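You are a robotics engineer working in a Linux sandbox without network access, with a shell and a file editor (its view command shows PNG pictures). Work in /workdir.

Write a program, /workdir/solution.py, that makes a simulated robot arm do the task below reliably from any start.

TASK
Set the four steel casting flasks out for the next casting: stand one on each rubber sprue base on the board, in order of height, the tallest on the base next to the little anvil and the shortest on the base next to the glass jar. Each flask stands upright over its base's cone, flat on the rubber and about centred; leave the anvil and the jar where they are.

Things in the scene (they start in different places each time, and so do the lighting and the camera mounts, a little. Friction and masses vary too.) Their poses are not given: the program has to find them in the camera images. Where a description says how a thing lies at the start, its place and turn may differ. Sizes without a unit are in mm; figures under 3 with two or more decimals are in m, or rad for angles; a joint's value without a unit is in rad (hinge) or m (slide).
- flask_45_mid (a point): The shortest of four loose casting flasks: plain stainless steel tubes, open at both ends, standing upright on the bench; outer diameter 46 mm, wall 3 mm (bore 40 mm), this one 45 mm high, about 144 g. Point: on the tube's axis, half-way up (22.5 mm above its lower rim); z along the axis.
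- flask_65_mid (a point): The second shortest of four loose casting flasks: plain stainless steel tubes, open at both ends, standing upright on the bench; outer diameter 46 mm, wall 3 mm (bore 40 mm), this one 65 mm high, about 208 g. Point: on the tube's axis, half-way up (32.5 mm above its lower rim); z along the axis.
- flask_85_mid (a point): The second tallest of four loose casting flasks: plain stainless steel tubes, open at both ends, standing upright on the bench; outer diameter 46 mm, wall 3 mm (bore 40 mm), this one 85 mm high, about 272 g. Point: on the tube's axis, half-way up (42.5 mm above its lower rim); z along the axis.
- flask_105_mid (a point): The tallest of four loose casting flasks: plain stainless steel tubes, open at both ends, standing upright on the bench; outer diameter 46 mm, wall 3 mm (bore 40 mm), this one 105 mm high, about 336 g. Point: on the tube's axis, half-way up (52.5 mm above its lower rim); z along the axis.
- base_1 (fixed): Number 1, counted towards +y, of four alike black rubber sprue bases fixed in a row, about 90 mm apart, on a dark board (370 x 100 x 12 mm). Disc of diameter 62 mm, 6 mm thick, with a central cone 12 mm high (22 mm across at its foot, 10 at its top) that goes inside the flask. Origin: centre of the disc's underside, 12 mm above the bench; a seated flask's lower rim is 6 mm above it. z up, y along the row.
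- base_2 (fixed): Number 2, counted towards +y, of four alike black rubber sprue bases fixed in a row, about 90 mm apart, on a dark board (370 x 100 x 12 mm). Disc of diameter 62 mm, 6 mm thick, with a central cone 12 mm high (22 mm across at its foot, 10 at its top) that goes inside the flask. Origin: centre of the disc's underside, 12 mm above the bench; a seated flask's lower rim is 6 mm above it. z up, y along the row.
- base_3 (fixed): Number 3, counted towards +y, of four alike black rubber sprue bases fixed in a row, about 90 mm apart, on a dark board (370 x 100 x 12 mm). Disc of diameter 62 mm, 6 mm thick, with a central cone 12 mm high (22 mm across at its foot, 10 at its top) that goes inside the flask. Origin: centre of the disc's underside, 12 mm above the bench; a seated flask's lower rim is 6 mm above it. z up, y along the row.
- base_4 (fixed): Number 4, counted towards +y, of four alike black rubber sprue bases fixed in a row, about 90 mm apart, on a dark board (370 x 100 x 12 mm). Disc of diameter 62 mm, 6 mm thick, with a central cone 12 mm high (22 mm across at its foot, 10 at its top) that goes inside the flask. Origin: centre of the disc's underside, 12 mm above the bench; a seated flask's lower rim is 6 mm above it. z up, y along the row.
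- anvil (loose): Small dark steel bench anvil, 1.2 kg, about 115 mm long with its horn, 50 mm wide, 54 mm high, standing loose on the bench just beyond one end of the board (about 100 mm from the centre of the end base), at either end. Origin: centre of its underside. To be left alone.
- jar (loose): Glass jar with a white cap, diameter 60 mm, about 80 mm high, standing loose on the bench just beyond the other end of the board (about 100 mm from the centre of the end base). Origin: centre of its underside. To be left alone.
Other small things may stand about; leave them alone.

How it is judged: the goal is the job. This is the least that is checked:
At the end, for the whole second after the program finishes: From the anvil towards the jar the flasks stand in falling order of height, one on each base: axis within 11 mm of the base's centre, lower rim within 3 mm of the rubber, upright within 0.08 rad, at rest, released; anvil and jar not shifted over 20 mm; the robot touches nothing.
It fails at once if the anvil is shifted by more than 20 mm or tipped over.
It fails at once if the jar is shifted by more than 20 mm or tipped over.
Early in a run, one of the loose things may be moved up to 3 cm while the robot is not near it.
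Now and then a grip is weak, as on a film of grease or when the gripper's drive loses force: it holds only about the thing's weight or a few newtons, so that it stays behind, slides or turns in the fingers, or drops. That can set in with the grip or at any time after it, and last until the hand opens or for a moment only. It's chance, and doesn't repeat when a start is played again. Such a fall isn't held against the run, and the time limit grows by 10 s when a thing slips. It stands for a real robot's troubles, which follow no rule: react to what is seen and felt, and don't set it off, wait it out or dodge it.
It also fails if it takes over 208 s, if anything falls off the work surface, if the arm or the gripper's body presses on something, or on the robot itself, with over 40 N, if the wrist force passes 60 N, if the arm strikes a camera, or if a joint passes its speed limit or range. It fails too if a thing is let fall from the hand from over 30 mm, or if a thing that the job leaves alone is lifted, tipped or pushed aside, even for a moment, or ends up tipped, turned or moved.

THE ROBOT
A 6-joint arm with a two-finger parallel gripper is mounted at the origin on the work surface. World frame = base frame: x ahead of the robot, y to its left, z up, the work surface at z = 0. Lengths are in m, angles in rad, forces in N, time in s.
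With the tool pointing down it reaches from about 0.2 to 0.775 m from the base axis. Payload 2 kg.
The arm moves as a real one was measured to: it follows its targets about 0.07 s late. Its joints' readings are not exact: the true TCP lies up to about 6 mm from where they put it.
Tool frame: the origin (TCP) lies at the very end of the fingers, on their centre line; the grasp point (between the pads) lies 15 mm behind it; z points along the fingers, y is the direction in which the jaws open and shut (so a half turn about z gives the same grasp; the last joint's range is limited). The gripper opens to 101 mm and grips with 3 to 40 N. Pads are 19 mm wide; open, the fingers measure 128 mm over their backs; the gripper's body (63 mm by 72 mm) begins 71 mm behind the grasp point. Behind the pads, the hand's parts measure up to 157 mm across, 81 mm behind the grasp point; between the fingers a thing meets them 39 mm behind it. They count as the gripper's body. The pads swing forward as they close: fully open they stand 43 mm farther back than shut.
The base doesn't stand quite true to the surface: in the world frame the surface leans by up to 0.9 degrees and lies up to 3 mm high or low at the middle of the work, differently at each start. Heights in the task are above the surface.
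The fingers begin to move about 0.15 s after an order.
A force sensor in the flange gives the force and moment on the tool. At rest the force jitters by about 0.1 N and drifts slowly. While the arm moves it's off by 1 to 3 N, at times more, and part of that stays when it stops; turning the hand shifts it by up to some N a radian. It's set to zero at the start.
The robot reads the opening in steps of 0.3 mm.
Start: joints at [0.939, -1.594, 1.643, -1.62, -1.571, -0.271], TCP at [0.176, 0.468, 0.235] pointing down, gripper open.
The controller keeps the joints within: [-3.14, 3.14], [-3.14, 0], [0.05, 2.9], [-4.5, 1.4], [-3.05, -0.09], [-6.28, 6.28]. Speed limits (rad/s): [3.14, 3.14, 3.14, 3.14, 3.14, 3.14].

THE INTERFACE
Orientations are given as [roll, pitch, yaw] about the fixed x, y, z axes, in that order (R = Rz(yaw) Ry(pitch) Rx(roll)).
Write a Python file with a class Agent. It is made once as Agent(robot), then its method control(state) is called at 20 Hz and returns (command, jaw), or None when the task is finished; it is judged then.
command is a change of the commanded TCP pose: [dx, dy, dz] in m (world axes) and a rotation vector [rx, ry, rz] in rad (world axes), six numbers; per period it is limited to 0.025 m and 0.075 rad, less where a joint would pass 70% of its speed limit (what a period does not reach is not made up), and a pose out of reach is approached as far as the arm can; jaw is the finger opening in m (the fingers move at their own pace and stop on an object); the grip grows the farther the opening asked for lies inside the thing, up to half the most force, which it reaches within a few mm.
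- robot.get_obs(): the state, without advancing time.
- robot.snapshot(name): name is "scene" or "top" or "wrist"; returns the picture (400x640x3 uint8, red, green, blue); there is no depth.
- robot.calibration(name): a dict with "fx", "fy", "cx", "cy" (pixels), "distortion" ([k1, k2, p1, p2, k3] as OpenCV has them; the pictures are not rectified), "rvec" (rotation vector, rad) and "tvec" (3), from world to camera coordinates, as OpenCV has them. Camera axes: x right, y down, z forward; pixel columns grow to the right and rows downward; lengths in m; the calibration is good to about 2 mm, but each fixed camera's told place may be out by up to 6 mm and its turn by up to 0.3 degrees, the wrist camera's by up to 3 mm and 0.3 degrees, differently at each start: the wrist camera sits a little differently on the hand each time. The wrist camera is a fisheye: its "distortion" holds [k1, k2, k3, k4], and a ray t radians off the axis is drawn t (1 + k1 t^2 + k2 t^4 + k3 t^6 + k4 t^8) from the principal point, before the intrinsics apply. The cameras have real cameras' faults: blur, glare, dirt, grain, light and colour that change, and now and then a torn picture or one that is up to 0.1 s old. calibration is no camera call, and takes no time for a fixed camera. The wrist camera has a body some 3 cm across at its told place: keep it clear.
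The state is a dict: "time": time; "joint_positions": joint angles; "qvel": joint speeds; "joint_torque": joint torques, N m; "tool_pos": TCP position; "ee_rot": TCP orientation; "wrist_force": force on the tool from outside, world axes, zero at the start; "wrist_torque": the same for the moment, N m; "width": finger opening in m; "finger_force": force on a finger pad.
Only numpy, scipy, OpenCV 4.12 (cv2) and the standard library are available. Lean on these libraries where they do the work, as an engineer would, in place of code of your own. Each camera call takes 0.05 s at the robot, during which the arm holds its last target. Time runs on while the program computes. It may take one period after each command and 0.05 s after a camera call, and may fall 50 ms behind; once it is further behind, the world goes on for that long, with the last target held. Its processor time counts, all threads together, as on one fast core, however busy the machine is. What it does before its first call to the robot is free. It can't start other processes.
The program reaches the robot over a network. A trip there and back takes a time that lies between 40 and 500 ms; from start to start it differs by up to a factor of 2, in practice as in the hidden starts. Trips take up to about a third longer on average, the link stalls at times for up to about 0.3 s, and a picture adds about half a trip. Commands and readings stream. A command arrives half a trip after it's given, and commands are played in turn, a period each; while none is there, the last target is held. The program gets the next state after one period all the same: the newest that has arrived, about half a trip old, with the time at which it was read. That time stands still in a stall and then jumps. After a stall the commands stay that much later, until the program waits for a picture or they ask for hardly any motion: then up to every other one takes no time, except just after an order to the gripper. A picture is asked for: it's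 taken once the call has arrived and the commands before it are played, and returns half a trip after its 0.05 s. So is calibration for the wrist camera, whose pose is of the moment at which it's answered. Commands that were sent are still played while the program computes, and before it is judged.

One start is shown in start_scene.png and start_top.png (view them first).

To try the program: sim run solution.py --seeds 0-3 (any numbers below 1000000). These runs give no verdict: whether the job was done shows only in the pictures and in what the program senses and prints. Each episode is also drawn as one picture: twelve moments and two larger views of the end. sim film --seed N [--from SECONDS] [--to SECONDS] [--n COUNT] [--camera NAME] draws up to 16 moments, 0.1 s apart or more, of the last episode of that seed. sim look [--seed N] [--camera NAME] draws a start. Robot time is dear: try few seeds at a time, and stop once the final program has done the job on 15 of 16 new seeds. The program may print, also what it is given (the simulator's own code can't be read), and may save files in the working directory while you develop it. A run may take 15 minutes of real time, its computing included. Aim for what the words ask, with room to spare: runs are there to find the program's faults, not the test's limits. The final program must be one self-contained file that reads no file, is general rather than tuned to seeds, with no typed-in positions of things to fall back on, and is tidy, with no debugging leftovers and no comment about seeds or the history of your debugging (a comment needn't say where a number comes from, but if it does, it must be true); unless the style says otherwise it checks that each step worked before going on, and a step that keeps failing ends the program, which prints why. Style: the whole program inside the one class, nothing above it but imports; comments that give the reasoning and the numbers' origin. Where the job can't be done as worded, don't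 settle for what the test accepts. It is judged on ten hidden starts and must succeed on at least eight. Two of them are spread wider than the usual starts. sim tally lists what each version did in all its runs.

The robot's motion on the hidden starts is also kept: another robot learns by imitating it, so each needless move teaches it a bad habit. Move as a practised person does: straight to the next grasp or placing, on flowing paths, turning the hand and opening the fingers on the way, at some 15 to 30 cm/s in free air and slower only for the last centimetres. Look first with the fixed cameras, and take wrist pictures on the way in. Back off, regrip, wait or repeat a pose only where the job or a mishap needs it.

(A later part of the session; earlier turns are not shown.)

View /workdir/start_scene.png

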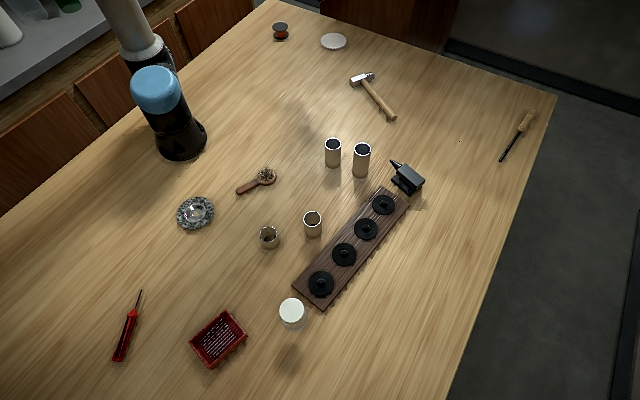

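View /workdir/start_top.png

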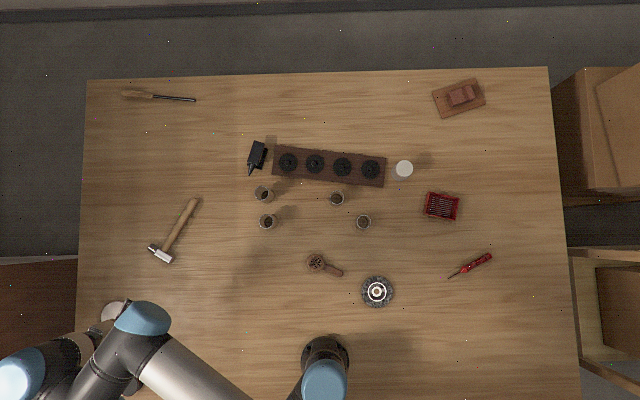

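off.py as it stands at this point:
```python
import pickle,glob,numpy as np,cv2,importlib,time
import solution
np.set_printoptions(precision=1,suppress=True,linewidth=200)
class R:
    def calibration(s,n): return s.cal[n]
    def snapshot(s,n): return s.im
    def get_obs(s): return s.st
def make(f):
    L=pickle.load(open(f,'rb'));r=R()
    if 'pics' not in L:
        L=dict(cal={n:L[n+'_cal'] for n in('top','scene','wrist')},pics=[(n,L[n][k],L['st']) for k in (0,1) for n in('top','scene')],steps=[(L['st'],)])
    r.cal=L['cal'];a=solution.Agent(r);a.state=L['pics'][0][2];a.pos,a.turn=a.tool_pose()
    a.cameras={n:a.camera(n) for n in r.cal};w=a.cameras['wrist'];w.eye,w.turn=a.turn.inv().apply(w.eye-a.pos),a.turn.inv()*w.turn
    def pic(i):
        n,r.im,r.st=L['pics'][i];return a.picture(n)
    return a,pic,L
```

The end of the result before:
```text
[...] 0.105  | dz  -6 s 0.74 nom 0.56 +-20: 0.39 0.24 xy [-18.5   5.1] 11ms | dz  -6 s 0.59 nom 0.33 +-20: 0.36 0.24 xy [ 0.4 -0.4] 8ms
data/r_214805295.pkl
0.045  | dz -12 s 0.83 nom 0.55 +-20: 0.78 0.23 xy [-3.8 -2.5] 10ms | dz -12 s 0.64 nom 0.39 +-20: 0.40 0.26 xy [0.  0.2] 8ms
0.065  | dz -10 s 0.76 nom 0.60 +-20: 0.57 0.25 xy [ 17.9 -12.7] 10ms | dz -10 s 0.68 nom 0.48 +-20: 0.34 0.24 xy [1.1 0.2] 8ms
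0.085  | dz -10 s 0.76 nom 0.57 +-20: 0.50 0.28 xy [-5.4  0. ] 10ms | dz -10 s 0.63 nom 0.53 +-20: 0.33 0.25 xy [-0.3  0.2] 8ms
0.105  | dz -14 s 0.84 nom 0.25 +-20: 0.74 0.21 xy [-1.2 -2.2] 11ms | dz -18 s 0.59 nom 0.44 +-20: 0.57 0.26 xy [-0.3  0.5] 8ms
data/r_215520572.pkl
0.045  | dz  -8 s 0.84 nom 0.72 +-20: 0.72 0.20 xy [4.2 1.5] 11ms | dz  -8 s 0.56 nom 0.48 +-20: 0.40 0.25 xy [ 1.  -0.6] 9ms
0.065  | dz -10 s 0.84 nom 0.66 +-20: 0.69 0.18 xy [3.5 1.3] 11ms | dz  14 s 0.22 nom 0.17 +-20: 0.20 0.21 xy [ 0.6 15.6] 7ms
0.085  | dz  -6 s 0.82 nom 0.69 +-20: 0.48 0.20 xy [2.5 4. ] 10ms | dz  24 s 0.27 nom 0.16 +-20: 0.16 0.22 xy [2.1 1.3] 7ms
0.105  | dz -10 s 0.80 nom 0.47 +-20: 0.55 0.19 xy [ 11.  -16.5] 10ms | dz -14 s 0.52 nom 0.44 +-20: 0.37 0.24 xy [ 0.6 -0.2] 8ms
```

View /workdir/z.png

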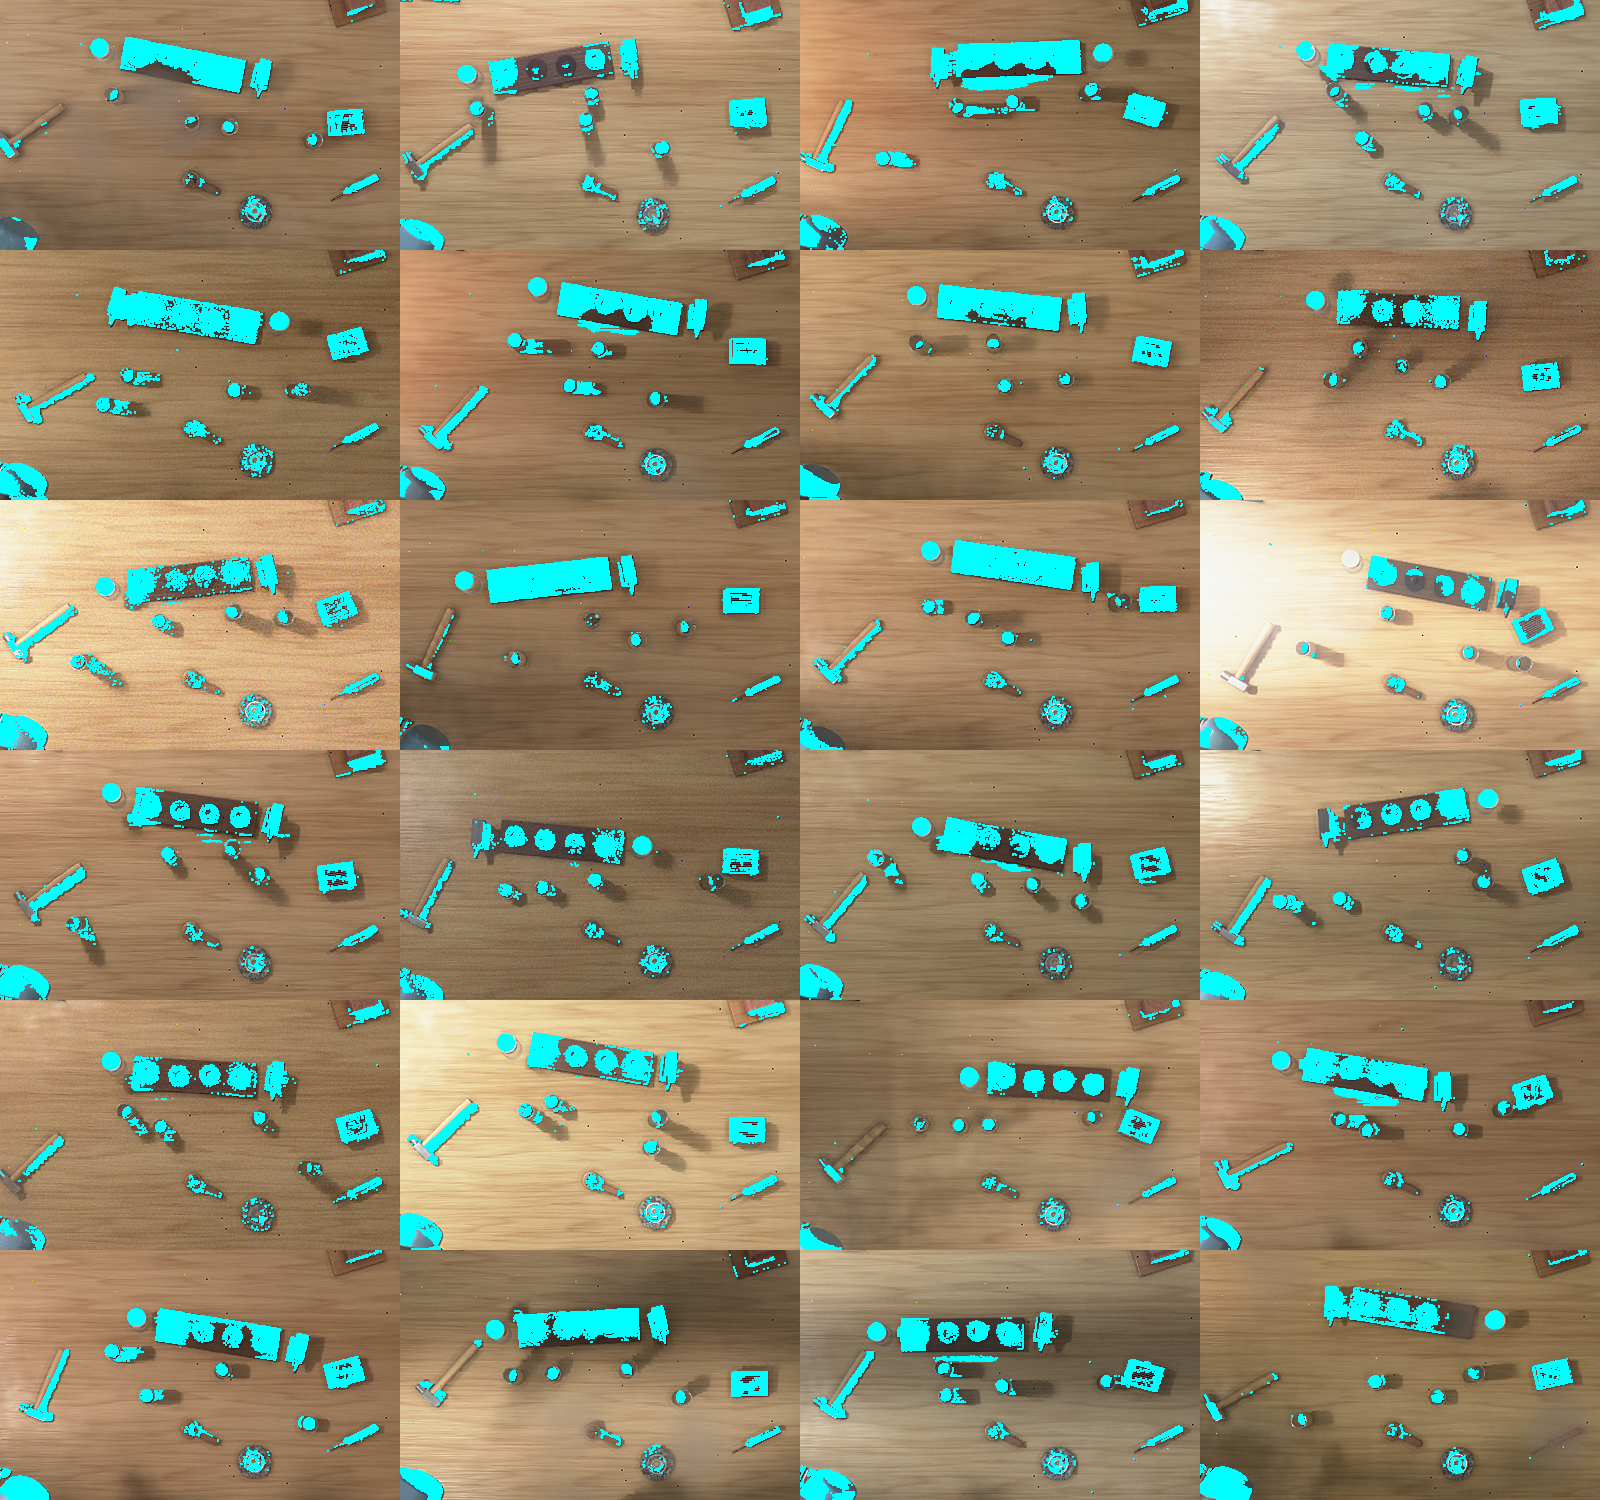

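```bash
cd /workdir; cp solution.py draft.py; cat > solution.py <<'E'
import itertools
from types import SimpleNamespace

import cv2
import numpy as np
from scipy.interpolate import RectBivariateSpline, interp1d
from scipy.optimize import differential_evolution
from scipy.spatial.transform import Rotation


class Agent:
    """Stands four casting flasks on their sprue bases, the tallest by the anvil.

    A flask's wall mirrors the bench, but its upper rim is a thin bright ring. Pictures are warped
    onto level planes, where rims and bases are circles of known size. The fixed cameras give the
    layout and, by stereo, the heights; one wrist picture above the flask and one above its base
    take out the errors of calibration and joint readings.

    The job is a generator that yields one command a period. A pose is [x, y, z, yaw, pitch] of
    the TCP, pitch 0 pointing down. Units are m, rad, N and s.
    """

    # The things, from the task's description.
    HEIGHTS = (0.045, 0.065, 0.085, 0.105)
    RADIUS = 0.023
    DISC = 0.031
    BOARD = 0.012
    SEAT = BOARD + 0.006
    CONE = SEAT + 0.012
    # Radius of a rim's bright line, measured in wrist pictures.
    RIM = 0.0206
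    # Circle scores run up to 1. In trial pictures rims scored 0.4 or more and other things 0.25
    # or less; a disc half hidden by the held flask scored 0.23 or more.
    RIM_SEEN = 0.32
    DISC_SEEN = 0.2

    # TCP below the rim: a long hold, yet 20 mm short of the palm and 11 mm above the bench.
    DEPTH = 0.034
    OPEN = 0.070  # 12 mm to spare on each side of a flask, and still slim among its neighbours
    SHUT = 0.036  # far enough inside the flask for the full grip, and to show when it is gone
    SAG = 0.025  # room under a carried flask: about as far as it can slide without dropping out

    DT = 0.05
    FAST, SLOW, TURN = 0.28, 0.1, 1.0
    # Arm and board were measured at 13 N/mm and a touch is felt some 0.4 s late: about 30 N.
    CREEP = 0.006
    # Paths pass through two moving averages, which round the corners and ease start and stop.
    SMOOTHING = np.convolve(np.ones(5) / 5, np.ones(4) / 4)

    # The hand as balls (x, y, z, radius) in the tool frame, covering openings up to OPEN:
    # fingers from tip to root, then the body, then the wrist camera.
    BALLS = np.array(
        [(0, side * y, -z, r) for side in (-1, 1) for y, z, r in
         ((0.03, 0.016, 0.01), (0.04, 0.025, 0.011), (0.044, 0.045, 0.013), (0.05, 0.07, 0.016))]
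        + [(0, 0, -0.13, 0.046), (0, 0, -0.19, 0.048), (0, 0, -0.25, 0.05), (0.097, 0, -0.173, 0.025)])

    TRIES = 5  # per flask
    LAST_START = 185  # a try begun later could overrun the 208 s allowed

    def __init__(self, robot):
        cv2.setNumThreads(1)  # the time of all threads counts, so more of them gain nothing
        self.robot = robot
        self.job = self.work()

    def control(self, state):
        self.state = state
        try:
            return next(self.job, None)
        except RuntimeError as reason:
            print(f"Stopped: {reason}")
            return None

    # ---------------------------------------------------------------- the job

    def work(self):
        self.pose = np.r_[self.state["tool_pos"], self.state["ee_rot"][2], 0]
        self.park = self.pose.copy()  # from here the arm hides nothing from the fixed cameras
        self.jaw = self.state["width"]
        self.cameras = {name: self.camera(name) for name in ("wrist", "top", "scene")}
        self.survey()
        self.jaw = self.OPEN
        while waiting := [f for f in self.flasks if not f.seated] or self.unconfirmed():
            flask = min(waiting, key=self.effort)
            flask.tries += 1
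            if flask.tries > self.TRIES:
                raise RuntimeError(f"{flask.name} is not on its base after {self.TRIES} tries")
            if self.state["time"] > self.LAST_START:
                raise RuntimeError(f"no time left for {flask.name}")
            mishap = yield from self.set_out(flask)
            if mishap:
                print(f"{self.state['time']:.1f} s: {flask.name} {mishap}")
        print("All four flasks are seen standing on their bases.")

    def effort(self, flask):
        """Next is a flask that had a mishap, else a near one that has room and can be carried low."""
        grasp = self.grasp_pose(flask)
        carry = self.route(grasp, np.r_[flask.base, grasp[2:]], flask)
        lift = max(p[2] for p in carry) - grasp[2]
        way = np.linalg.norm(grasp[:2] - self.pose[:2])
        return way + 4 * lift + 5 * self.crowding(grasp[None], flask)[0] - 10 * flask.tries

    def set_out(self, flask):
        """One try at taking a flask to its base. Like its steps, it returns what went wrong, if anything."""
        over = self.grasp_pose(flask)
        over[2] = flask.rim[2] + 0.025
        # The route's last leg is left out: the hand stays above the neighbours until it has looked.
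        yield from self.glide(self.route(self.pose, over)[:-1])
        if not (yield from self.look_at_flask(flask)):
            return (yield from self.recover(flask))
        if flask.loose and self.on_base(flask):
            flask.seated, flask.loose = True, False
            return None
        mishap = (yield from self.grasp(self.grasp_pose(flask))) or (yield from self.deliver(flask))
        if mishap:
            flask.rim[:2] = self.state["tool_pos"][:2]
        else:
            flask.rim = np.r_[flask.base, self.SEAT + flask.height]
        flask.seated, flask.loose = not mishap, bool(mishap)
        yield from self.release()
        return mishap

    def on_base(self, flask):
        """Within 6 mm of the centre the whole lower rim (23 mm) is on the disc (31 mm)."""
        return np.linalg.norm(flask.rim[:2] - flask.base) < 0.006

    def grasp(self, pose):
        """Line up while still high, come straight down and close."""
        lined_up = self.raised(pose, max(self.pose[2] - 0.012 - pose[2], 0.03))
        if (yield from self.glide([lined_up, self.raised(pose, 0.02), pose], self.SLOW, self.pressing(15))):
            yield from self.glide([lined_up])
            return "was in the way of the fingers"
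        self.jaw = self.SHUT
        for _ in range(40):
            yield self.step(self.pose)
            if self.holding() or self.state["width"] < self.SHUT + 0.002:
                break
        return None if self.holding() else "was not between the fingers"

    def holding(self):
        # A gripped flask reads 44 to 47 mm; the jar would read about 60.
        return abs(self.state["width"] - 2 * self.RADIUS) < 0.005 and self.state["finger_force"] > 1

    def dropped(self):
        return self.state["width"] < self.SHUT + 0.004

    def deliver(self, flask):
        """Carry the held flask over its base, line the two up by a wrist picture and set it down."""
        hang = flask.height - self.DEPTH  # of the lower rim below the TCP
        # The bench leans by up to 0.016 rad, so the seat's height is less sure the farther it is.
        doubt = 0.002 + 0.01 * np.linalg.norm(flask.base - self.pose[:2]) + 0.004 * flask.loose
        seat = self.roomiest(np.r_[flask.base, self.SEAT + hang], flask)
        hover = self.raised(seat, self.CONE + self.SAG - self.SEAT)
        if (yield from self.glide(self.route(self.pose, hover, flask), stop=self.dropped)):
            return "slipped out of the fingers"
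        for _ in range(3):
            yield from self.settle()
            view = self.picture("wrist")
            if not self.holding():
                return "slipped out of the fingers over its base"
            base, score = self.find_circle(view, flask.base, self.SEAT, "disc", 0.014)
            aside, slid = self.find_in_hand(view)
            if score < self.DISC_SEEN or slid is None:
                continue
            flask.base = base
            seat[:3] = np.r_[base - aside, self.SEAT + hang + slid]
            early = yield from self.set_down(seat, doubt + 0.2 * slid)
            if early is None:
                return "was not felt to touch the rubber"
            if early < doubt + 0.004:  # on top of the cone it would have touched 12 mm early
                return None
            self.jaw = self.SHUT
            yield from self.glide([hover])
        yield from self.set_down(seat, self.SAG)
        return "could not be lined up with its base"

    def set_down(self, pose, doubt):
        """Lower the held flask until it touches. Returns how far above the pose that was, or None."""
        if self.state["finger_force"] > 15:
            # Asking for just the present opening was measured to halve the grip. That still holds
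            # several times the weight, but lets the flask slide and settle flat when it lands.
            self.jaw = self.state["width"]
        touched = self.pressing(5)  # moving puts the force reading out by up to 3 N
        if not (yield from self.glide([self.raised(pose, doubt + 0.012), self.raised(pose, doubt)],
                                      self.SLOW, self.pressing(10), self.SLOW)):
            stamp = None
            while not touched():
                if self.state["tool_pos"][2] < pose[2] - doubt - 0.003:
                    return None
                # While the link stalls a touch would go unfelt, so only fresh readings earn a step.
                fresh, stamp = self.state["time"] != stamp, self.state["time"]
                yield self.step(self.raised(self.pose, -self.CREEP * self.DT * fresh))
        height = self.state["tool_pos"][2]
        yield self.step(self.raised(self.pose, np.clip(height - self.pose[2], 0, 0.02)))  # stop pressing
        return height - pose[2]

    def pressing(self, force):
        """A test of whether the upward force on the tool has grown by this much from now."""
        limit = self.state["wrist_force"][2] + force
        return lambda: self.state["wrist_force"][2] > limit

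    def release(self):
        self.jaw = self.OPEN
        for _ in range(40):
            if not self.holding():
                return
            yield self.step(self.pose)
        raise RuntimeError("the fingers do not open")

    def unconfirmed(self):
        """The closing check: returns the flasks whose rim no camera sees above its base."""
        missing = self.flasks
        for name in ("wrist", "scene", "top"):
            if missing:
                view = self.picture(name)
                missing = [f for f in missing if not self.seen_seated(view, f)]
        for flask in missing:
            flask.seated, flask.loose = False, True
        return missing

    def seen_seated(self, view, flask):
        spot, score = self.find_circle(view, flask.base, self.SEAT + flask.height, "rim", 0.014)
        return score > self.RIM_SEEN and np.linalg.norm(spot - flask.base) < 0.009

    # ---------------------------------------------------------------- a flask that has gone astray

    def recover(self, flask):
        """Get out of the fixed cameras' way, find the flask again, and stand it up if it lies."""
        yield from self.glide(self.route(self.pose, self.park))
        views = [self.picture("top"), self.picture("scene")]
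        flask.loose = True
        for rim in self.find_rims(views):
            taken = any(np.linalg.norm(rim[:2] - f.rim[:2]) < 0.04 for f in self.flasks if f is not flask)
            if not taken and -0.012 < rim[2] - flask.height < self.CONE + 0.005:
                flask.rim = rim
                return "stands elsewhere"
        fits = [self.fit_lying(views, flask, spot, 0.035) for spot in self.changed_spots(views, flask)]
        centre, heading, _, score = max(fits, key=lambda fit: fit[3])
        if score < 0.25:
            return "is not to be seen"
        flask.rim = centre + [0, 0, self.RADIUS]
        return (yield from self.stand_up(flask, views, centre, heading)) or "had fallen over and was stood up"

    def stand_up(self, flask, views, centre, heading):
        """Take the lying flask with the hand tipped 45 degrees back, and tip it 45 degrees forward."""
        yaws = (heading + np.array([0, np.pi]) - self.park[3] + np.pi) % (2 * np.pi) + self.park[3] - np.pi
        grasps = np.array([self.lying_grasp(flask, centre, yaw, 0) for yaw in yaws])
        yaw = yaws[np.argmin(self.crowding(grasps, flask) + self.strain(grasps))]
        yield from self.glide(self.route(self.pose, self.raised(self.lying_grasp(flask, centre, yaw, 0), 0.07))[:-1])
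        yield from self.settle()
        centre, heading, slope, score = self.fit_lying(views + [self.picture("wrist")], flask, centre, 0.012, yaw)
        grasp = self.lying_grasp(flask, centre, heading, slope)
        if score < 0.25 or self.gaps(grasp[None], flask, tall=True).min() < 0:
            return "lies where it cannot be taken safely"
        if mishap := (yield from self.grasp(grasp)):
            yield from self.release()
            return mishap
        # The places where flasks stood at the start are known to be free of clutter.
        stands = np.array([[*f.home, flask.height - 0.033, yaw, np.pi / 4 + slope] for f in self.flasks
                           for yaw in self.park[3] + np.arange(-3, 3, 0.25)
                           if all(g is flask or np.linalg.norm(g.rim[:2] - f.home) > 0.07 for g in self.flasks)])
        stand = stands[np.argmin(self.crowding(stands, flask) + self.strain(stands)
                                 + np.abs(stands - grasp) @ [0.03, 0.03, 0, 0.005, 0])]
        # High enough for the flask to swing down clear of the tallest seated one.
        high = self.SEAT + max(self.HEIGHTS) + flask.height
        path = [self.raised(grasp, high - grasp[2]), self.raised(stand, high - stand[2]), self.raised(stand, 0.035)]
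        if (yield from self.glide(path, stop=self.dropped, speed=0.2)):
            mishap = "slipped out of the fingers"
        else:
            yield from self.set_down(stand, 0.012)
        flask.rim = np.r_[self.pose[:2] - self.turn(self.pose).apply([0, 0, 0.015])[:2], flask.height]
        yield from self.release()
        return mishap

    def lying_grasp(self, flask, centre, yaw, slope):
        """The grasp point, 15 mm behind the TCP, goes 22 mm from the end that will be the top."""
        pose = np.r_[centre - (flask.height / 2 - 0.022) * self.direction(yaw, slope), yaw, -np.pi / 4]
        pose[:3] += self.turn(pose).apply([0, 0, 0.015])
        return pose

    def strain(self, poses):
        """How far a tipped hand puts the wrist, some 0.33 m behind the TCP, out of easy reach."""
        wrists = poses[:, :3] - self.turn(poses).apply([0, 0, 0.33])
        return np.maximum(np.abs(np.hypot(wrists[:, 0], wrists[:, 1]) - 0.54) - 0.2, 0)

    def changed_spots(self, views, flask):
        """Where both fixed cameras show something other than at the start."""
        xs, ys = self.bench_grid(0.003)
        change = 1
        for now, before in zip(views, self.first_views):
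            ratio = np.log(self.plan_view(now, xs, ys, self.RADIUS).mean(2)
                           / self.plan_view(before, xs, ys, self.RADIUS).mean(2))
            ratio = cv2.GaussianBlur(ratio, (0, 0), 1) - cv2.blur(ratio, (61, 61))  # less grain and lighting
            change = change * cv2.GaussianBlur(np.minimum(np.abs(ratio), 0.2), (0, 0), 5)
        return [spot for spot, _ in self.peaks(change, xs, ys, 8)
                if all(f is flask or np.linalg.norm(spot - f.rim[:2]) > 0.03 for f in self.flasks)]

    def fit_lying(self, views, flask, spot, reach, heading=None):
        """Fit a lying tube's outline to the pictures: (centre, heading, slope of its axis, score)."""
        fields = [[cv2.GaussianBlur(part, (0, 0), 0.7) for part in self.edge_field(v.image.mean(2))] for v in views]
        along = np.linspace(-0.5, 0.5, 10)[:, None] * flask.height
        arc = np.linspace(0, np.pi, 10)[:, None]

        def misfit(trials):
            centre, axis = trials[:3].T[:, None], self.direction(trials[3], trials[4]).T[:, None]
            total = 0
            for view, (cosines, sines) in zip(views, fields):
                sight = view.eye - centre
                side = np.cross(axis, sight)
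                side *= self.RADIUS / np.linalg.norm(side, axis=2, keepdims=True)
                front = np.cos(arc) * side + np.sin(arc) * np.cross(side, axis)
                near = np.sign(np.sum(axis * sight, 2, keepdims=True)) * axis * flask.height / 2
                # Both sides, the whole near rim and the visible half of the far rim.
                outline = np.array([along * axis + side, along * axis - side, near + front, near - front, front - near])
                pixels = self.project(view, centre + outline).astype(np.float32).reshape(-1, 10, 2)
                run = np.gradient(pixels, axis=1)
                normal = 2 * np.arctan2(-run[..., 1], run[..., 0])
                match = (cv2.remap(cosines, pixels, None, cv2.INTER_LINEAR) * np.cos(normal)
                         + cv2.remap(sines, pixels, None, cv2.INTER_LINEAR) * np.sin(normal))
                total = total + match.reshape(5, -1, 10).mean((0, 2))
            return -total / len(views)

        # Away from the board it can only lie level on the bench.
        by_board = min(np.linalg.norm(spot[:2] - f.base) for f in self.flasks) < 0.07 + flask.height / 2
        rise, slope = (self.CONE, 0.45) if by_board else (0.007, 0.02)
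        bounds = [(spot[0] - reach, spot[0] + reach), (spot[1] - reach, spot[1] + reach),
                  (self.RADIUS - 0.007, self.RADIUS + rise),
                  (-0.2, np.pi + 0.2) if heading is None else (heading - 0.3, heading + 0.3), (-slope, slope)]
        best = differential_evolution(misfit, bounds, popsize=25, maxiter=70, polish=False,
                                      vectorized=True, updating="deferred", seed=0)
        return best.x[:3], best.x[3], best.x[4], -best.fun

    @staticmethod
    def direction(heading, slope):
        return np.array([np.cos(heading) * np.cos(slope), np.sin(heading) * np.cos(slope), np.sin(slope)])

    # ---------------------------------------------------------------- the layout, from the fixed cameras

    def survey(self):
        """Find bases, jar, anvil, flasks and clutter. If that fails, average in more pictures against grain."""
        shots = []
        for _ in range(5):
            views = [self.picture("top"), self.picture("scene")]
            shots.append([v.image for v in views])
            if len(shots) > 2:
                for view, image in zip(views, np.median(shots, axis=0)):
                    view.image = image
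            problem = self.read_layout(views)
            if not problem:
                self.first_views = self.cameras["top"], self.cameras["scene"] = views
                self.clutter = self.find_clutter(views[0])
                return
        raise RuntimeError(problem)

    def read_layout(self, views):
        bases = self.find_bases(views)
        if bases is None:
            return "the row of four bases is not to be seen"
        # Anvil and jar stand 100 mm beyond the end bases: dark steel at one end, a white cap at the other.
        along = (bases[3] - bases[0]) / np.linalg.norm(bases[3] - bases[0])
        ends = [bases[0] - 0.1 * along, bases[3] + 0.1 * along]
        patch = np.linspace(-0.025, 0.025, 12)
        light = [sum(self.plan_view(v, x + patch, y + patch, 0.065).mean() for v in views) for x, y in ends]
        if max(light) < 1.1 * min(light):
            return "the anvil cannot be told from the jar"
        if light[1] > light[0]:
            bases, ends = bases[::-1], ends[::-1]
        self.jar = self.find_circle(views[0], ends[0], 0.085, "cap", 0.03, 0.002)[0]
        self.anvil = [ends[1] + s * np.array([along[1], -along[0]]) for s in (-0.04, 0, 0.04)]

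        rims = sorted(self.find_rims(views)[:4], key=lambda rim: rim[2])
        if len(rims) < 4:
            return f"only {len(rims)} flasks are to be seen"
        errors = np.array(rims)[:, 2] - self.HEIGHTS
        if np.abs(errors - errors.mean()).max() > 0.011:  # about half the step between two sizes
            return "the flasks' heights cannot be told apart"
        # A loose flask is one that has had a mishap, so that its place and footing are in doubt.
        self.flasks = [SimpleNamespace(name=f"the {h * 1000:.0f} mm flask", height=h, base=base, home=rim[:2],
                                       rim=np.r_[rim[:2], h], seated=False, loose=False, tries=0)
                       for h, rim, base in zip(self.HEIGHTS, rims, bases)]
        return None

    def find_bases(self, views):
        """The best row of four dark discs 90 mm apart. Also shifts the two views to agree on them."""
        xs, ys = self.bench_grid(0.002)
        top, scene = (self.circle_map(v, xs, ys, self.SEAT, "disc") for v in views)
        found = self.peaks(top + cv2.dilate(scene, np.ones((17, 17))), xs, ys, 14)
        spots, scores = (np.array(column) for column in zip(*found))
        rows = []
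        for first, last in itertools.combinations(spots, 2):
            gaps = np.linalg.norm(np.linspace(first, last, 4)[:, None] - spots, axis=2)
            if abs(np.linalg.norm(last - first) - 0.27) < 0.03 and gaps.min(1).max() < 0.02:
                rows.append(gaps.argmin(1))
        if not rows:
            return None
        row = spots[max(rows, key=lambda r: scores[r].sum())]
        fits = [[self.find_circle(v, spot, self.SEAT, "disc", 0.024, 0.0015) for spot in row] for v in views]
        seen = np.array([[spot for spot, _ in fit] for fit in fits])
        shift = np.median(seen[1] - seen[0], axis=0) / 2
        for view, places, sign in zip(views, seen, (1, -1)):
            view.eye = view.eye + np.r_[sign * shift, 0]
            places += sign * shift
        clearer = np.argmax([[score for _, score in fit] for fit in fits], axis=0)
        return seen[clearer, range(4)]

    def find_rims(self, views):
        """The centres in space of the level rims that both fixed cameras see, the clearest first."""
        xs, ys = self.bench_grid(0.002)
        found = []
        for z in (*self.HEIGHTS, max(self.HEIGHTS) + self.SEAT):
            top, scene = (np.maximum(self.circle_map(v, xs, ys, z, "rim"), 0) for v in views)
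            for spot, _ in self.peaks(top * cv2.dilate(scene, np.ones((9, 9))), xs, ys, 3):
                (a, score_a), (b, score_b) = (self.find_circle(v, spot, z, "rim", 0.012, 0.0015) for v in views)
                score = np.sqrt(max(score_a, 0) * max(score_b, 0))
                if score > 0.8 * self.RIM_SEEN and np.linalg.norm(a - self.jar) > 0.045:
                    found.append((score, self.triangulate(views, (np.r_[a, z], np.r_[b, z]))))
        rims = []
        for _, rim in sorted(found, key=lambda item: -item[0]):
            if all(np.linalg.norm(rim[:2] - other[:2]) > 0.04 for other in rims):
                rims.append(rim)
        return rims

    def find_clutter(self, top):
        """Spots where the bench is not plain wood, apart from the board and the flasks."""
        xs, ys = self.bench_grid(0.004)
        image = np.clip(self.plan_view(top, xs, ys, 0.02) ** 2, 1, 255).astype(np.uint8)
        red, green, blue = np.log(image / cv2.medianBlur(image, 75)).transpose(2, 0, 1)
        odd = (green < -0.7) | (np.abs(red - green) > 0.28) | (blue > 0.4)  # darker than most shadows, coloured, pale
        i, j = np.nonzero(cv2.morphologyEx(odd.astype(np.uint8), cv2.MORPH_OPEN, np.ones((2, 2)))[::2, ::2])
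        spots = np.c_[xs[2 * i], ys[2 * j]]
        for flask in self.flasks:
            rim_drawn_at = top.eye + (flask.rim - top.eye) * (top.eye[2] - 0.02) / (top.eye[2] - flask.height)
            for centre, radius in ((flask.home, 0.034), (rim_drawn_at[:2], 0.032), (flask.base, 0.075)):
                spots = spots[np.linalg.norm(spots - centre, axis=1) > radius]
        return spots

    # ---------------------------------------------------------------- close looks, with the wrist camera

    def look_at_flask(self, flask):
        """Measure the rim below the hand, and note any other flask that has been moved. False if not seen."""
        yield from self.settle()
        # It may have been moved 30 mm; after a mishap it may be farther off, or up on the board.
        reach, floors = (0.07, (0, 0.006, self.BOARD, self.SEAT, 0.024)) if flask.loose else (0.042, (0,))
        others = [f for f in self.flasks if f is not flask]
        for _ in range(2):
            view = self.picture("wrist")
            fits = [(*self.find_circle(view, flask.rim, flask.height + z, "rim", reach), z) for z in floors]
            spot, score, floor = max(fits, key=lambda fit: fit[1])
            if score > self.RIM_SEEN and all(np.linalg.norm(spot - f.rim[:2]) > 0.035 for f in others):
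                break
        else:
            return False
        # The rim's size gives its height only to a few mm; where it stands tells it better.
        off_base = min(np.linalg.norm(spot - f.base) for f in self.flasks)
        known = 0 if off_base > 0.075 else self.SEAT if off_base < 0.008 else floor
        ray = np.r_[spot, flask.height + floor] - view.eye
        flask.rim = view.eye + ray * (flask.height + known - view.eye[2]) / ray[2]
        for other in others:
            ray = other.rim - view.eye
            if not other.seated and np.linalg.norm(ray[:2]) < -1.3 * ray[2]:  # too aslant beyond that
                spot, score = self.find_circle(view, other.rim, other.rim[2], "rim", 0.036, 0.0015)
                if score > 1.4 * self.RIM_SEEN:
                    other.rim[:2] = spot
        return True

    def find_in_hand(self, view):
        """The held rim's apparent offset along the jaws, and how far it has slid down (None if not seen)."""
        top = self.pose[2] + self.DEPTH
        fits = [(*self.find_circle(view, self.pose, z, "rim", 0.008), z) for z in top - np.arange(-0.008, 0.03, 0.008)]
        spot, score, z = max(fits, key=lambda fit: fit[1])
        if score < 0.8 * self.RIM_SEEN:  # the fingers hide part of it
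            return None, None
        # It was gripped centred on the pads, so it lies where its ray meets the plane of the fingers.
        across = self.turn(self.pose).apply([1, 0, 0])
        ray = np.r_[spot, z] - view.eye
        rim = view.eye + ray * ((self.pose[:3] - view.eye) @ across) / (ray @ across)
        slid = top - rim[2]
        return rim[:2] - self.pose[:2], slid if abs(slid) > 0.003 else 0  # less is measuring noise

    # ---------------------------------------------------------------- pictures

    def camera(self, name):
        """A camera's lens and pose: in the world for a fixed one, on the tool for the wrist's."""
        told = self.robot.calibration(name)
        turn = Rotation.from_rotvec(told["rvec"]).inv()
        eye = -turn.apply(told["tvec"])
        if name == "wrist":
            back = Rotation.from_euler("xyz", self.state["ee_rot"]).inv()
            eye, turn = back.apply(eye - self.state["tool_pos"]), back * turn
        matrix = np.array([[told["fx"], 0, told["cx"]], [0, told["fy"], told["cy"]], [0, 0, 1]])
        return SimpleNamespace(eye=eye, turn=turn, matrix=matrix, distortion=np.array(told["distortion"], float))

    def picture(self, name):
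        view = SimpleNamespace(**vars(self.cameras[name]))
        view.image = np.sqrt(self.robot.snapshot(name).astype(np.float32) + 4)  # brings out black on dark brown
        self.state = self.robot.get_obs()
        if name == "wrist":
            tool = Rotation.from_euler("xyz", self.state["ee_rot"])
            view.eye, view.turn = self.state["tool_pos"] + tool.apply(view.eye), tool * view.turn
        return view

    @staticmethod
    def bench_grid(step):
        """The part of the bench ahead of the robot that it can reach."""
        return np.arange(0.16, 0.84, step), np.arange(-0.58, 0.58, step)

    @staticmethod
    def project(view, points):
        local = (points.reshape(-1, 1, 3) - view.eye) @ view.turn.as_matrix()
        model = cv2.fisheye if len(view.distortion) == 4 else cv2
        pixels = model.projectPoints(local, np.zeros(3), np.zeros(3), view.matrix, view.distortion)[0]
        return pixels.reshape(points.shape[:-1] + (2,))

    def plan_view(self, view, xs, ys, z):
        """The picture warped onto the level plane at z, rows along x and columns along y."""
        knots_x, knots_y = np.linspace(xs[0], xs[-1], 10), np.linspace(ys[0], ys[-1], 10)
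        pixels = self.project(view, np.stack(np.broadcast_arrays(knots_x[:, None], knots_y, z), -1))
        u, v = (RectBivariateSpline(knots_x, knots_y, pixels[..., k])(xs, ys).astype(np.float32) for k in (0, 1))
        return np.maximum(cv2.remap(view.image, u, v, cv2.INTER_CUBIC, borderMode=cv2.BORDER_REPLICATE), 1)

    @staticmethod
    def above_grain(energy, factor):
        """A divisor that makes all clear edges count alike, whatever the light, and grain count little."""
        return energy + factor * np.median(energy[::3, ::3]) + 1e-3

    def edge_field(self, grey):
        """Cosine and sine of twice each edge's normal (from the row axis), so dark-light equals light-dark."""
        down, right = cv2.Sobel(grey, -1, 0, 1), cv2.Sobel(grey, -1, 1, 0)
        energy = self.above_grain(down ** 2 + right ** 2, 3)
        return (down ** 2 - right ** 2) / energy, 2 * down * right / energy

    def circle_map(self, view, xs, ys, z, kind):
        """How much each point of the plane at z looks like the centre of a "rim", a dark "disc" or a white "cap"."""
        step = xs[1] - xs[0]
        image = self.plan_view(view, xs, ys, z)
        radius = self.RIM if kind == "rim" else self.DISC
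        half = int((radius + 0.005) / step)
        dx, dy = np.mgrid[-half:half + 1, -half:half + 1] * step
        angle = np.arctan2(dy, dx)

        def around(width, *terms):
            ring = np.exp(-0.5 * ((np.hypot(dx, dy) - radius) / width) ** 2)
            return sum(cv2.filter2D(field, -1, ring * weight / ring.sum()) for field, weight in terms)

        if kind != "rim":
            # Rubber differs from the brown board most in red, the cap from the wood most in blue.
            grey = cv2.transform(image, np.float32([(0.8, 0.2, 0) if kind == "disc" else (0, -0.3, -0.7)]))
            gx, gy = cv2.Sobel(grey, -1, 0, 1), cv2.Sobel(grey, -1, 1, 0)
            size = np.sqrt(self.above_grain(gx ** 2 + gy ** 2, 3))
            return around(step, (gx / size, np.cos(angle)), (gy / size, np.sin(angle)))
        # A rim is an edge all round, and above all a line brighter and bluer than the wood on either side.
        cosines, sines = self.edge_field(cv2.transform(image, np.float32([(0.3, 0.35, 0.35)])))
        edge = around(max(step, 0.0015), (cosines, np.cos(2 * angle)), (sines, np.sin(2 * angle)))
        steely = cv2.GaussianBlur(cv2.transform(image, np.float32([(-0.5, 0.3, 1.2)])), (0, 0), 0.001 / step)
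        xx, yy, xy = (cv2.Sobel(steely, -1, *order) for order in ((0, 2), (2, 0), (1, 1)))
        size = np.sqrt(self.above_grain(xx ** 2 + yy ** 2 + 2 * xy ** 2, 6))
        line = -around(0.6 * step, (xx / size, np.cos(angle) ** 2), (yy / size, np.sin(angle) ** 2),
                       (xy / size, np.sin(2 * angle)))
        return 0.3 * edge + 0.7 * line

    def find_circle(self, view, guess, z, kind, reach, step=0.001):
        """The best circle within reach of a guess on the plane at z: (centre, score)."""
        offsets = np.arange(-reach - 0.038, reach + 0.038, step)
        xs, ys = guess[0] + offsets, guess[1] + offsets
        score = self.circle_map(view, xs, ys, z, kind)
        within = np.where(np.hypot(offsets[:, None], offsets) <= reach, score, -1)
        i, j = np.unravel_index(np.argmax(within), score.shape)
        vertex = [np.clip(0.5 * (a - c) / min(a - 2 * b + c, -1e-6), -1, 1)
                  for a, b, c in (score[i - 1:i + 2, j], score[i, j - 1:j + 2])]
        return np.array([xs[i], ys[j]]) + step * np.array(vertex), float(score[i, j])

    @staticmethod
    def peaks(score, xs, ys, count):
        i, j = np.nonzero(score == cv2.dilate(score, np.ones((21, 21))))
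        return [(np.array([xs[i[k]], ys[j[k]]]), score[i[k], j[k]]) for k in np.argsort(-score[i, j])[:count]]

    @staticmethod
    def triangulate(views, points):
        """The point nearest to the rays from each camera through its point."""
        rays = [(p - v.eye) / np.linalg.norm(p - v.eye) for v, p in zip(views, points)]
        across = [np.eye(3) - np.outer(ray, ray) for ray in rays]
        return np.linalg.solve(sum(across), sum(a @ v.eye for a, v in zip(across, views)))

    # ---------------------------------------------------------------- keeping clear

    def obstacles(self, held=None):
        """Everything but the held flask as upright cylinders: (x, y, radius, top, berth when passing)."""
        # A thing that may have been moved 30 mm since it was seen gets the wider berth.
        rows = [(*f.rim[:2], self.RADIUS, f.rim[2], 0.012 if f.seated else 0.036) for f in self.flasks if f is not held]
        rows += [(*f.base, radius, top, 0.012) for f in self.flasks
                 for radius, top in ((0.011, self.CONE), (self.DISC, self.SEAT), (0.06, self.BOARD))]
        rows += [(*self.jar, 0.033, 0.09, 0.036)] + [(*spot, 0.03, 0.055, 0.036) for spot in self.anvil]
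        # The height of the clutter is not measured; the tools and the tray are taken as 35 mm high.
        return np.vstack([rows, np.c_[self.clutter, np.tile((0.005, 0.035, 0.012), (len(self.clutter), 1))]])

    def ball_centres(self, poses):
        return poses[:, None, :3] + np.einsum("pij,bj->pbi", self.turn(poses).as_matrix(), self.BALLS[:, :3])

    def gaps(self, poses, flask, tall=False):
        """For each pose and each ball of the hand, the distance to the nearest obstacle other than the flask."""
        things = self.obstacles(flask)
        things = things[things[:, 3] > self.CONE] if tall else things
        balls = self.ball_centres(poses)[:, :, None]
        beside = np.linalg.norm(balls[..., :2] - things[:, :2], axis=3) - things[:, 2]
        above = balls[..., 2] - things[:, 3]
        outside = np.hypot(np.maximum(beside, 0), np.maximum(above, 0))
        return (outside + np.minimum(np.maximum(beside, above), 0)).min(2) - self.BALLS[:, 3]

    def crowding(self, poses, flask):
        """By how much, in all, the parts of the hand fall short of 20 mm of room."""
        return np.maximum(0.02 - self.gaps(poses, flask, tall=True), 0).sum(1)

    def roomiest(self, point, flask, lean=None):
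        """A flask is round, so the yaw is free: turn no more than it takes to have room."""
        yaws = self.pose[3] + np.radians(np.arange(-180, 181, 10))
        yaws = yaws[np.abs(yaws - self.park[3]) < np.pi]  # keeps the last joint well inside its range
        poses = np.array([[*point, yaw, 0] for yaw in yaws])
        cost = self.crowding(poses, flask) + 0.008 * np.abs(yaws - self.pose[3])
        if lean is not None:
            cost += 0.04 * np.abs(np.cos(yaws - np.arctan2(lean[1], lean[0])))
        return poses[np.argmin(cost)]

    def grasp_pose(self, flask):
        """A flask half on a base leans to or from its centre; jaws that close along that line right it."""
        lean = min((flask.rim[:2] - f.base for f in self.flasks), key=np.linalg.norm)
        leaning = 0.008 < np.linalg.norm(lean) < 0.07 and flask.loose
        return self.roomiest(flask.rim - [0, 0, self.DEPTH], flask, lean if leaning else None)

    def route(self, start, goal, held=None):
        """Poses from start to goal: straight as seen from above, and like a taut string over what is in the way."""
        poses = np.linspace(start, goal, 30)
        balls, radii = self.ball_centres(poses), self.BALLS[:, 3]
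        below = poses[:, 2:3] - balls[..., 2] + radii + 0.018  # how far under the TCP each part needs room
        if held:
            balls, radii = np.concatenate([balls, poses[:, None, :3]], 1), np.r_[radii, self.RADIUS]
            below = np.c_[below, np.full(len(poses), held.height - self.DEPTH + self.SAG)]
        things = self.obstacles(held)
        apart = np.hypot(balls[..., None, 0] - things[:, 0], balls[..., None, 1] - things[:, 1])
        tops = np.where(apart < radii[:, None] + things[:, 2] + things[:, 4], things[:, 3], 0).max(2)
        poses[:, 2] = np.maximum(poses[:, 2], (tops + below).max(1))
        corners = [0]
        while corners[-1] < len(poses) - 1:
            rise = poses[corners[-1] + 1:, 2] - poses[corners[-1], 2]
            corners.append(corners[-1] + 1 + np.argmax(rise / np.arange(1, len(rise) + 1)))
        return [*poses[corners], goal]

    # ---------------------------------------------------------------- moving

    @staticmethod
    def turn(pose):
        return Rotation.from_euler("xyz", np.stack(np.broadcast_arrays(np.pi, pose[..., 4], pose[..., 3]), -1))

    @staticmethod
    def raised(pose, height):
        return pose + np.array([0, 0, height, 0, 0])

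    def step(self, pose):
        command = np.r_[pose[:3] - self.pose[:3], (self.turn(pose) * self.turn(self.pose).inv()).as_rotvec()]
        self.pose = pose
        return command, self.jaw

    def glide(self, poses, last_speed=None, stop=None, speed=FAST):
        """Move through the poses without halting. Brakes and returns True if stop() comes true."""
        poses = np.array([self.pose, *poses])
        legs = np.diff(poses, axis=0)
        speeds = np.r_[np.full(len(legs) - 1, speed), last_speed or speed]
        spans = np.maximum(np.linalg.norm(legs[:, :3], axis=1) / speeds, np.linalg.norm(legs[:, 3:], axis=1) / self.TURN)
        times = np.r_[0, np.cumsum(spans + 1e-6)]
        path = interp1d(times, poses, axis=0)
        past = self.DT * np.arange(len(self.SMOOTHING))
        now, end, stopped = 0, times[-1], False
        while now < end + past[-1]:
            if stop and not stopped and stop():
                end, stopped = min(now, end), True
            now += self.DT
            yield self.step(self.SMOOTHING @ path(np.clip(now - past, 0, end)))
        return stopped

    def settle(self):
        """Before a wrist picture: the arm follows 0.07 s late and a picture can be 0.1 s old."""
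        for _ in range(3):
            yield self.step(self.pose)
E
python3 - <<'E'
h=open('/workdir/harness.txt').read().replace("'pos',None","'pose',None")
h+='''    def find_circle(s,view,guess,z,kind,reach,step=0.001):
        r=super().find_circle(view,guess,z,kind,reach,step)
        if reach in (0.014,0.042): print('   %.1f'%s.state['time'],kind,'z%.0f'%(z*1e3),np.round((r[0]-guess[:2])*1e3,1),'%.2f'%r[1],end='\\n' if kind=='rim' else '')
        return r
    def find_in_hand(s,v):
        r=super().find_in_hand(v); print('  hand',None if r[1] is None else np.round(np.r_[r]*1e3,1),end=''); return r
    def set_down(s,p,d):
        e=yield from super().set_down(p,d); print('  touch',e and round(e*1e3,1),'doubt %.1f yaw %.2f'%(d*1e3,p[3])); return e
    def fit_lying(s,*a):
        r=super().fit_lying(*a); print('   lying',np.round(np.r_[r],3)); return r
'''
open('/workdir/harness.txt','w').write(h)
o=open('/workdir/off.py').read().replace(";a.pos,a.turn=a.tool_pose()","").replace(";w=a.cameras['wrist'];w.eye,w.turn=a.turn.inv().apply(w.eye-a.pos),a.turn.inv()*w.turn","")
open('/workdir/off.py','w').write(o)
E
cat > t4.py <<'E'
from off import *
for f in sorted(glob.glob('data/p_*')):
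  for k in (0,2):
    a,pic,L=make(f);V=[pic(k),pic(k+1)];t=time.process_time();p=a.read_layout(V)
    if p: print(f,p);continue
    a.clutter=a.find_clutter(V[0]);t=time.process_time()-t
    a.pose=a.park=np.r_[a.state['tool_pos'],1.21,0];t2=time.process_time();e=[a.effort(x) for x in a.flasks];t2=time.process_time()-t2
    r=a.find_rims(V)
    if k==0:print('jar',a.jar*1e3,np.sort(np.array(r)[:4,2])*1e3,len(r),len(a.clutter),'yaw',np.degrees([a.grasp_pose(x)[3] for x in a.flasks]),'gap',np.array([a.gaps(a.grasp_pose(x)[None],x,True).min() for x in a.flasks])*1e3,'%.2f %.2f'%(t,t2))
E
python3 t4.py
```

```text
jar [675.8 275.6] [ 42.8  71.5  87.4 108.5] 4 271 yaw [79.3 69.3 69.3 69.3] gap [23.2 39.5 67.4 75.1] 0.71 0.03
jar [610.4 363.5] [ 49.4  71.4  90.  109.2] 4 326 yaw [29.3 69.3 69.3 69.3] gap [ 23.2 116.6  25.8  29.6] 0.74 0.03
jar [ 666.4 -296.7] [ 44.3  60.8  85.7 103.6] 4 402 yaw [69.3 99.3 49.3 69.3] gap [77.4 21.8 20.3 68. ] 0.78 0.04
jar [672.8 257.8] [ 49.6  67.   91.4 104.5] 5 355 yaw [69.3 69.3 69.3 69.3] gap [92.  47.6 64.3 30.6] 0.78 0.04
jar [ 610.5 -229.3] [ 46.3  68.5  88.6 103. ] 4 470 yaw [69.3 69.3 69.3 69.3] gap [ 92.9  24.8  30.  117.8] 0.74 0.04
jar [713.4 170.6] [ 51.1  73.7  90.3 113.1] 4 356 yaw [69.3 69.3 69.3 69.3] gap [ 54.6  67.5 129.   78.9] 0.75 0.04
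jar [685.3 229. ] [ 45.7  67.5  87.6 108. ] 4 324 yaw [69.3 69.3 69.3 69.3] gap [60.9 55.8 66.1 49.3] 0.72 0.03
jar [678.2 232.8] [ 49.6  68.8  89.2 109.8] 5 289 yaw [69.3 69.3 69.3 69.3] gap [70.3 34.7 96.8 56.4] 0.76 0.03
jar [570.5 260.5] [ 50.9  69.8  89.7 112. ] 5 330 yaw [69.3 69.3 69.3 69.3] gap [ 79.6  44.4  69.2 126.5] 0.73 0.03
jar [593.5 375.8] [ 48.6  69.9  81.9 109. ] 6 301 yaw [69.3 69.3 69.3 69.3] gap [ 72.2  88.5 180.8 101. ] 0.69 0.03
jar [676.8 193.1] [ 52.6  71.5  85.6 112. ] 5 341 yaw [69.3 69.3 69.3 69.3] gap [54.5 61.8 51.6 84.1] 0.71 0.03
jar [653.  134.4] [ 45.8  67.5  82.6 108. ] 4 122 yaw [69.3 69.3 69.3 69.3] gap [ 96.8  80.6 189.8  51.3] 0.74 0.02
jar [696.6 241.7] [ 44.9  66.6  78.2 107.8] 4 405 yaw [69.3 69.3 69.3 69.3] gap [118.9  41.9  82.7  76.6] 0.73 0.04
jar [ 554.1 -122.7] [ 49.   68.4  88.7 109.6] 4 242 yaw [69.3 69.3 69.3 69.3] gap [60.6 64.8 82.7 49.2] 0.70 0.02
jar [600.1 212.5] [ 48.9  67.3  88.8 111.4] 4 374 yaw [69.3 49.3 69.3 69.3] gap [94.6 20.4 90.5 67.6] 0.69 0.03
jar [ 678.5 -255.3] [ 46.9  69.1  88.6 106.2] 4 330 yaw [69.3 69.3 69.3 69.3] gap [72.8 42.2 47.  79.7] 0.78 0.03
jar [645.3 248.3] [ 50.   66.5  84.9 110. ] 4 329 yaw [109.3  69.3  69.3  69.3] gap [ 18.8  69.7  57.2 108.2] 0.76 0.03
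jar [697.4 255.6] [ 47.2  65.6  87.2 106.2] 4 332 yaw [79.3 39.3 69.3 69.3] gap [24.6 18.8 33.  28.5] 0.73 0.03
jar [603.2  77.8] [ 53.7  67.6  93.1 111.1] 4 282 yaw [69.3 69.3 69.3 69.3] gap [65.6 51.6 43.5 47.6] 0.71 0.03
jar [642.5 326.7] [ 45.6  65.5  87.7 108.4] 4 296 yaw [69.3 69.3 69.3 69.3] gap [43.7 18.9 51.9 56.8] 0.71 0.03
jar [625.5 172. ] [ 53.3  71.2  92.  110.2] 4 387 yaw [69.3 69.3 69.3 69.3] gap [ 71.5 127.6  97.6  34.7] 0.73 0.04
jar [592.7 289.3] [ 48.6  70.1  86.1 108.5] 5 309 yaw [69.3 69.3 69.3 69.3] gap [62.9 90.6 54.6 71.6] 0.69 0.03
jar [587.8 342.7] [ 54.2  64.1  85.2 108.4] 5 388 yaw [69.3 49.3 59.3 69.3] gap [33.8 22.9 21.2 86.2] 0.65 0.03
jar [ 617.9 -268.2] [ 47.7  66.9  83.6 108.4] 4 312 yaw [69.3 69.3 69.3 69.3] gap [ 46.1 154.1 179.6  71.4] 0.68 0.03
jar [ 662.2 -291.1] [ 48.9  66.2  87.4 104.2] 4 368 yaw [29.3 69.3 69.3 69.3] gap [ 23.7 110.8  49.7  66.2] 0.63 0.03
jar [ 583.6 -138.2] [ 47.4  67.5  86.9 107. ] 5 361 yaw [69.3 69.3 69.3 69.3] gap [34.3 95.5 32.9 95.8] 0.67 0.03
jar [ 640.6 -191.3] [ 49.   72.1  90.8 114.5] 4 354 yaw [69.3 69.3 69.3 69.3] gap [37.1 42.3 56.2 57.7] 0.69 0.03
jar [674.8 265.7] [ 44.9  65.8  89.3 103.5] 4 301 yaw [59.3 69.3 69.3 69.3] gap [ 24.6 121.1 119.9  54.1] 0.67 0.03
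data/p_1799215815426304411.pkl the flasks' heights cannot be told apart
```

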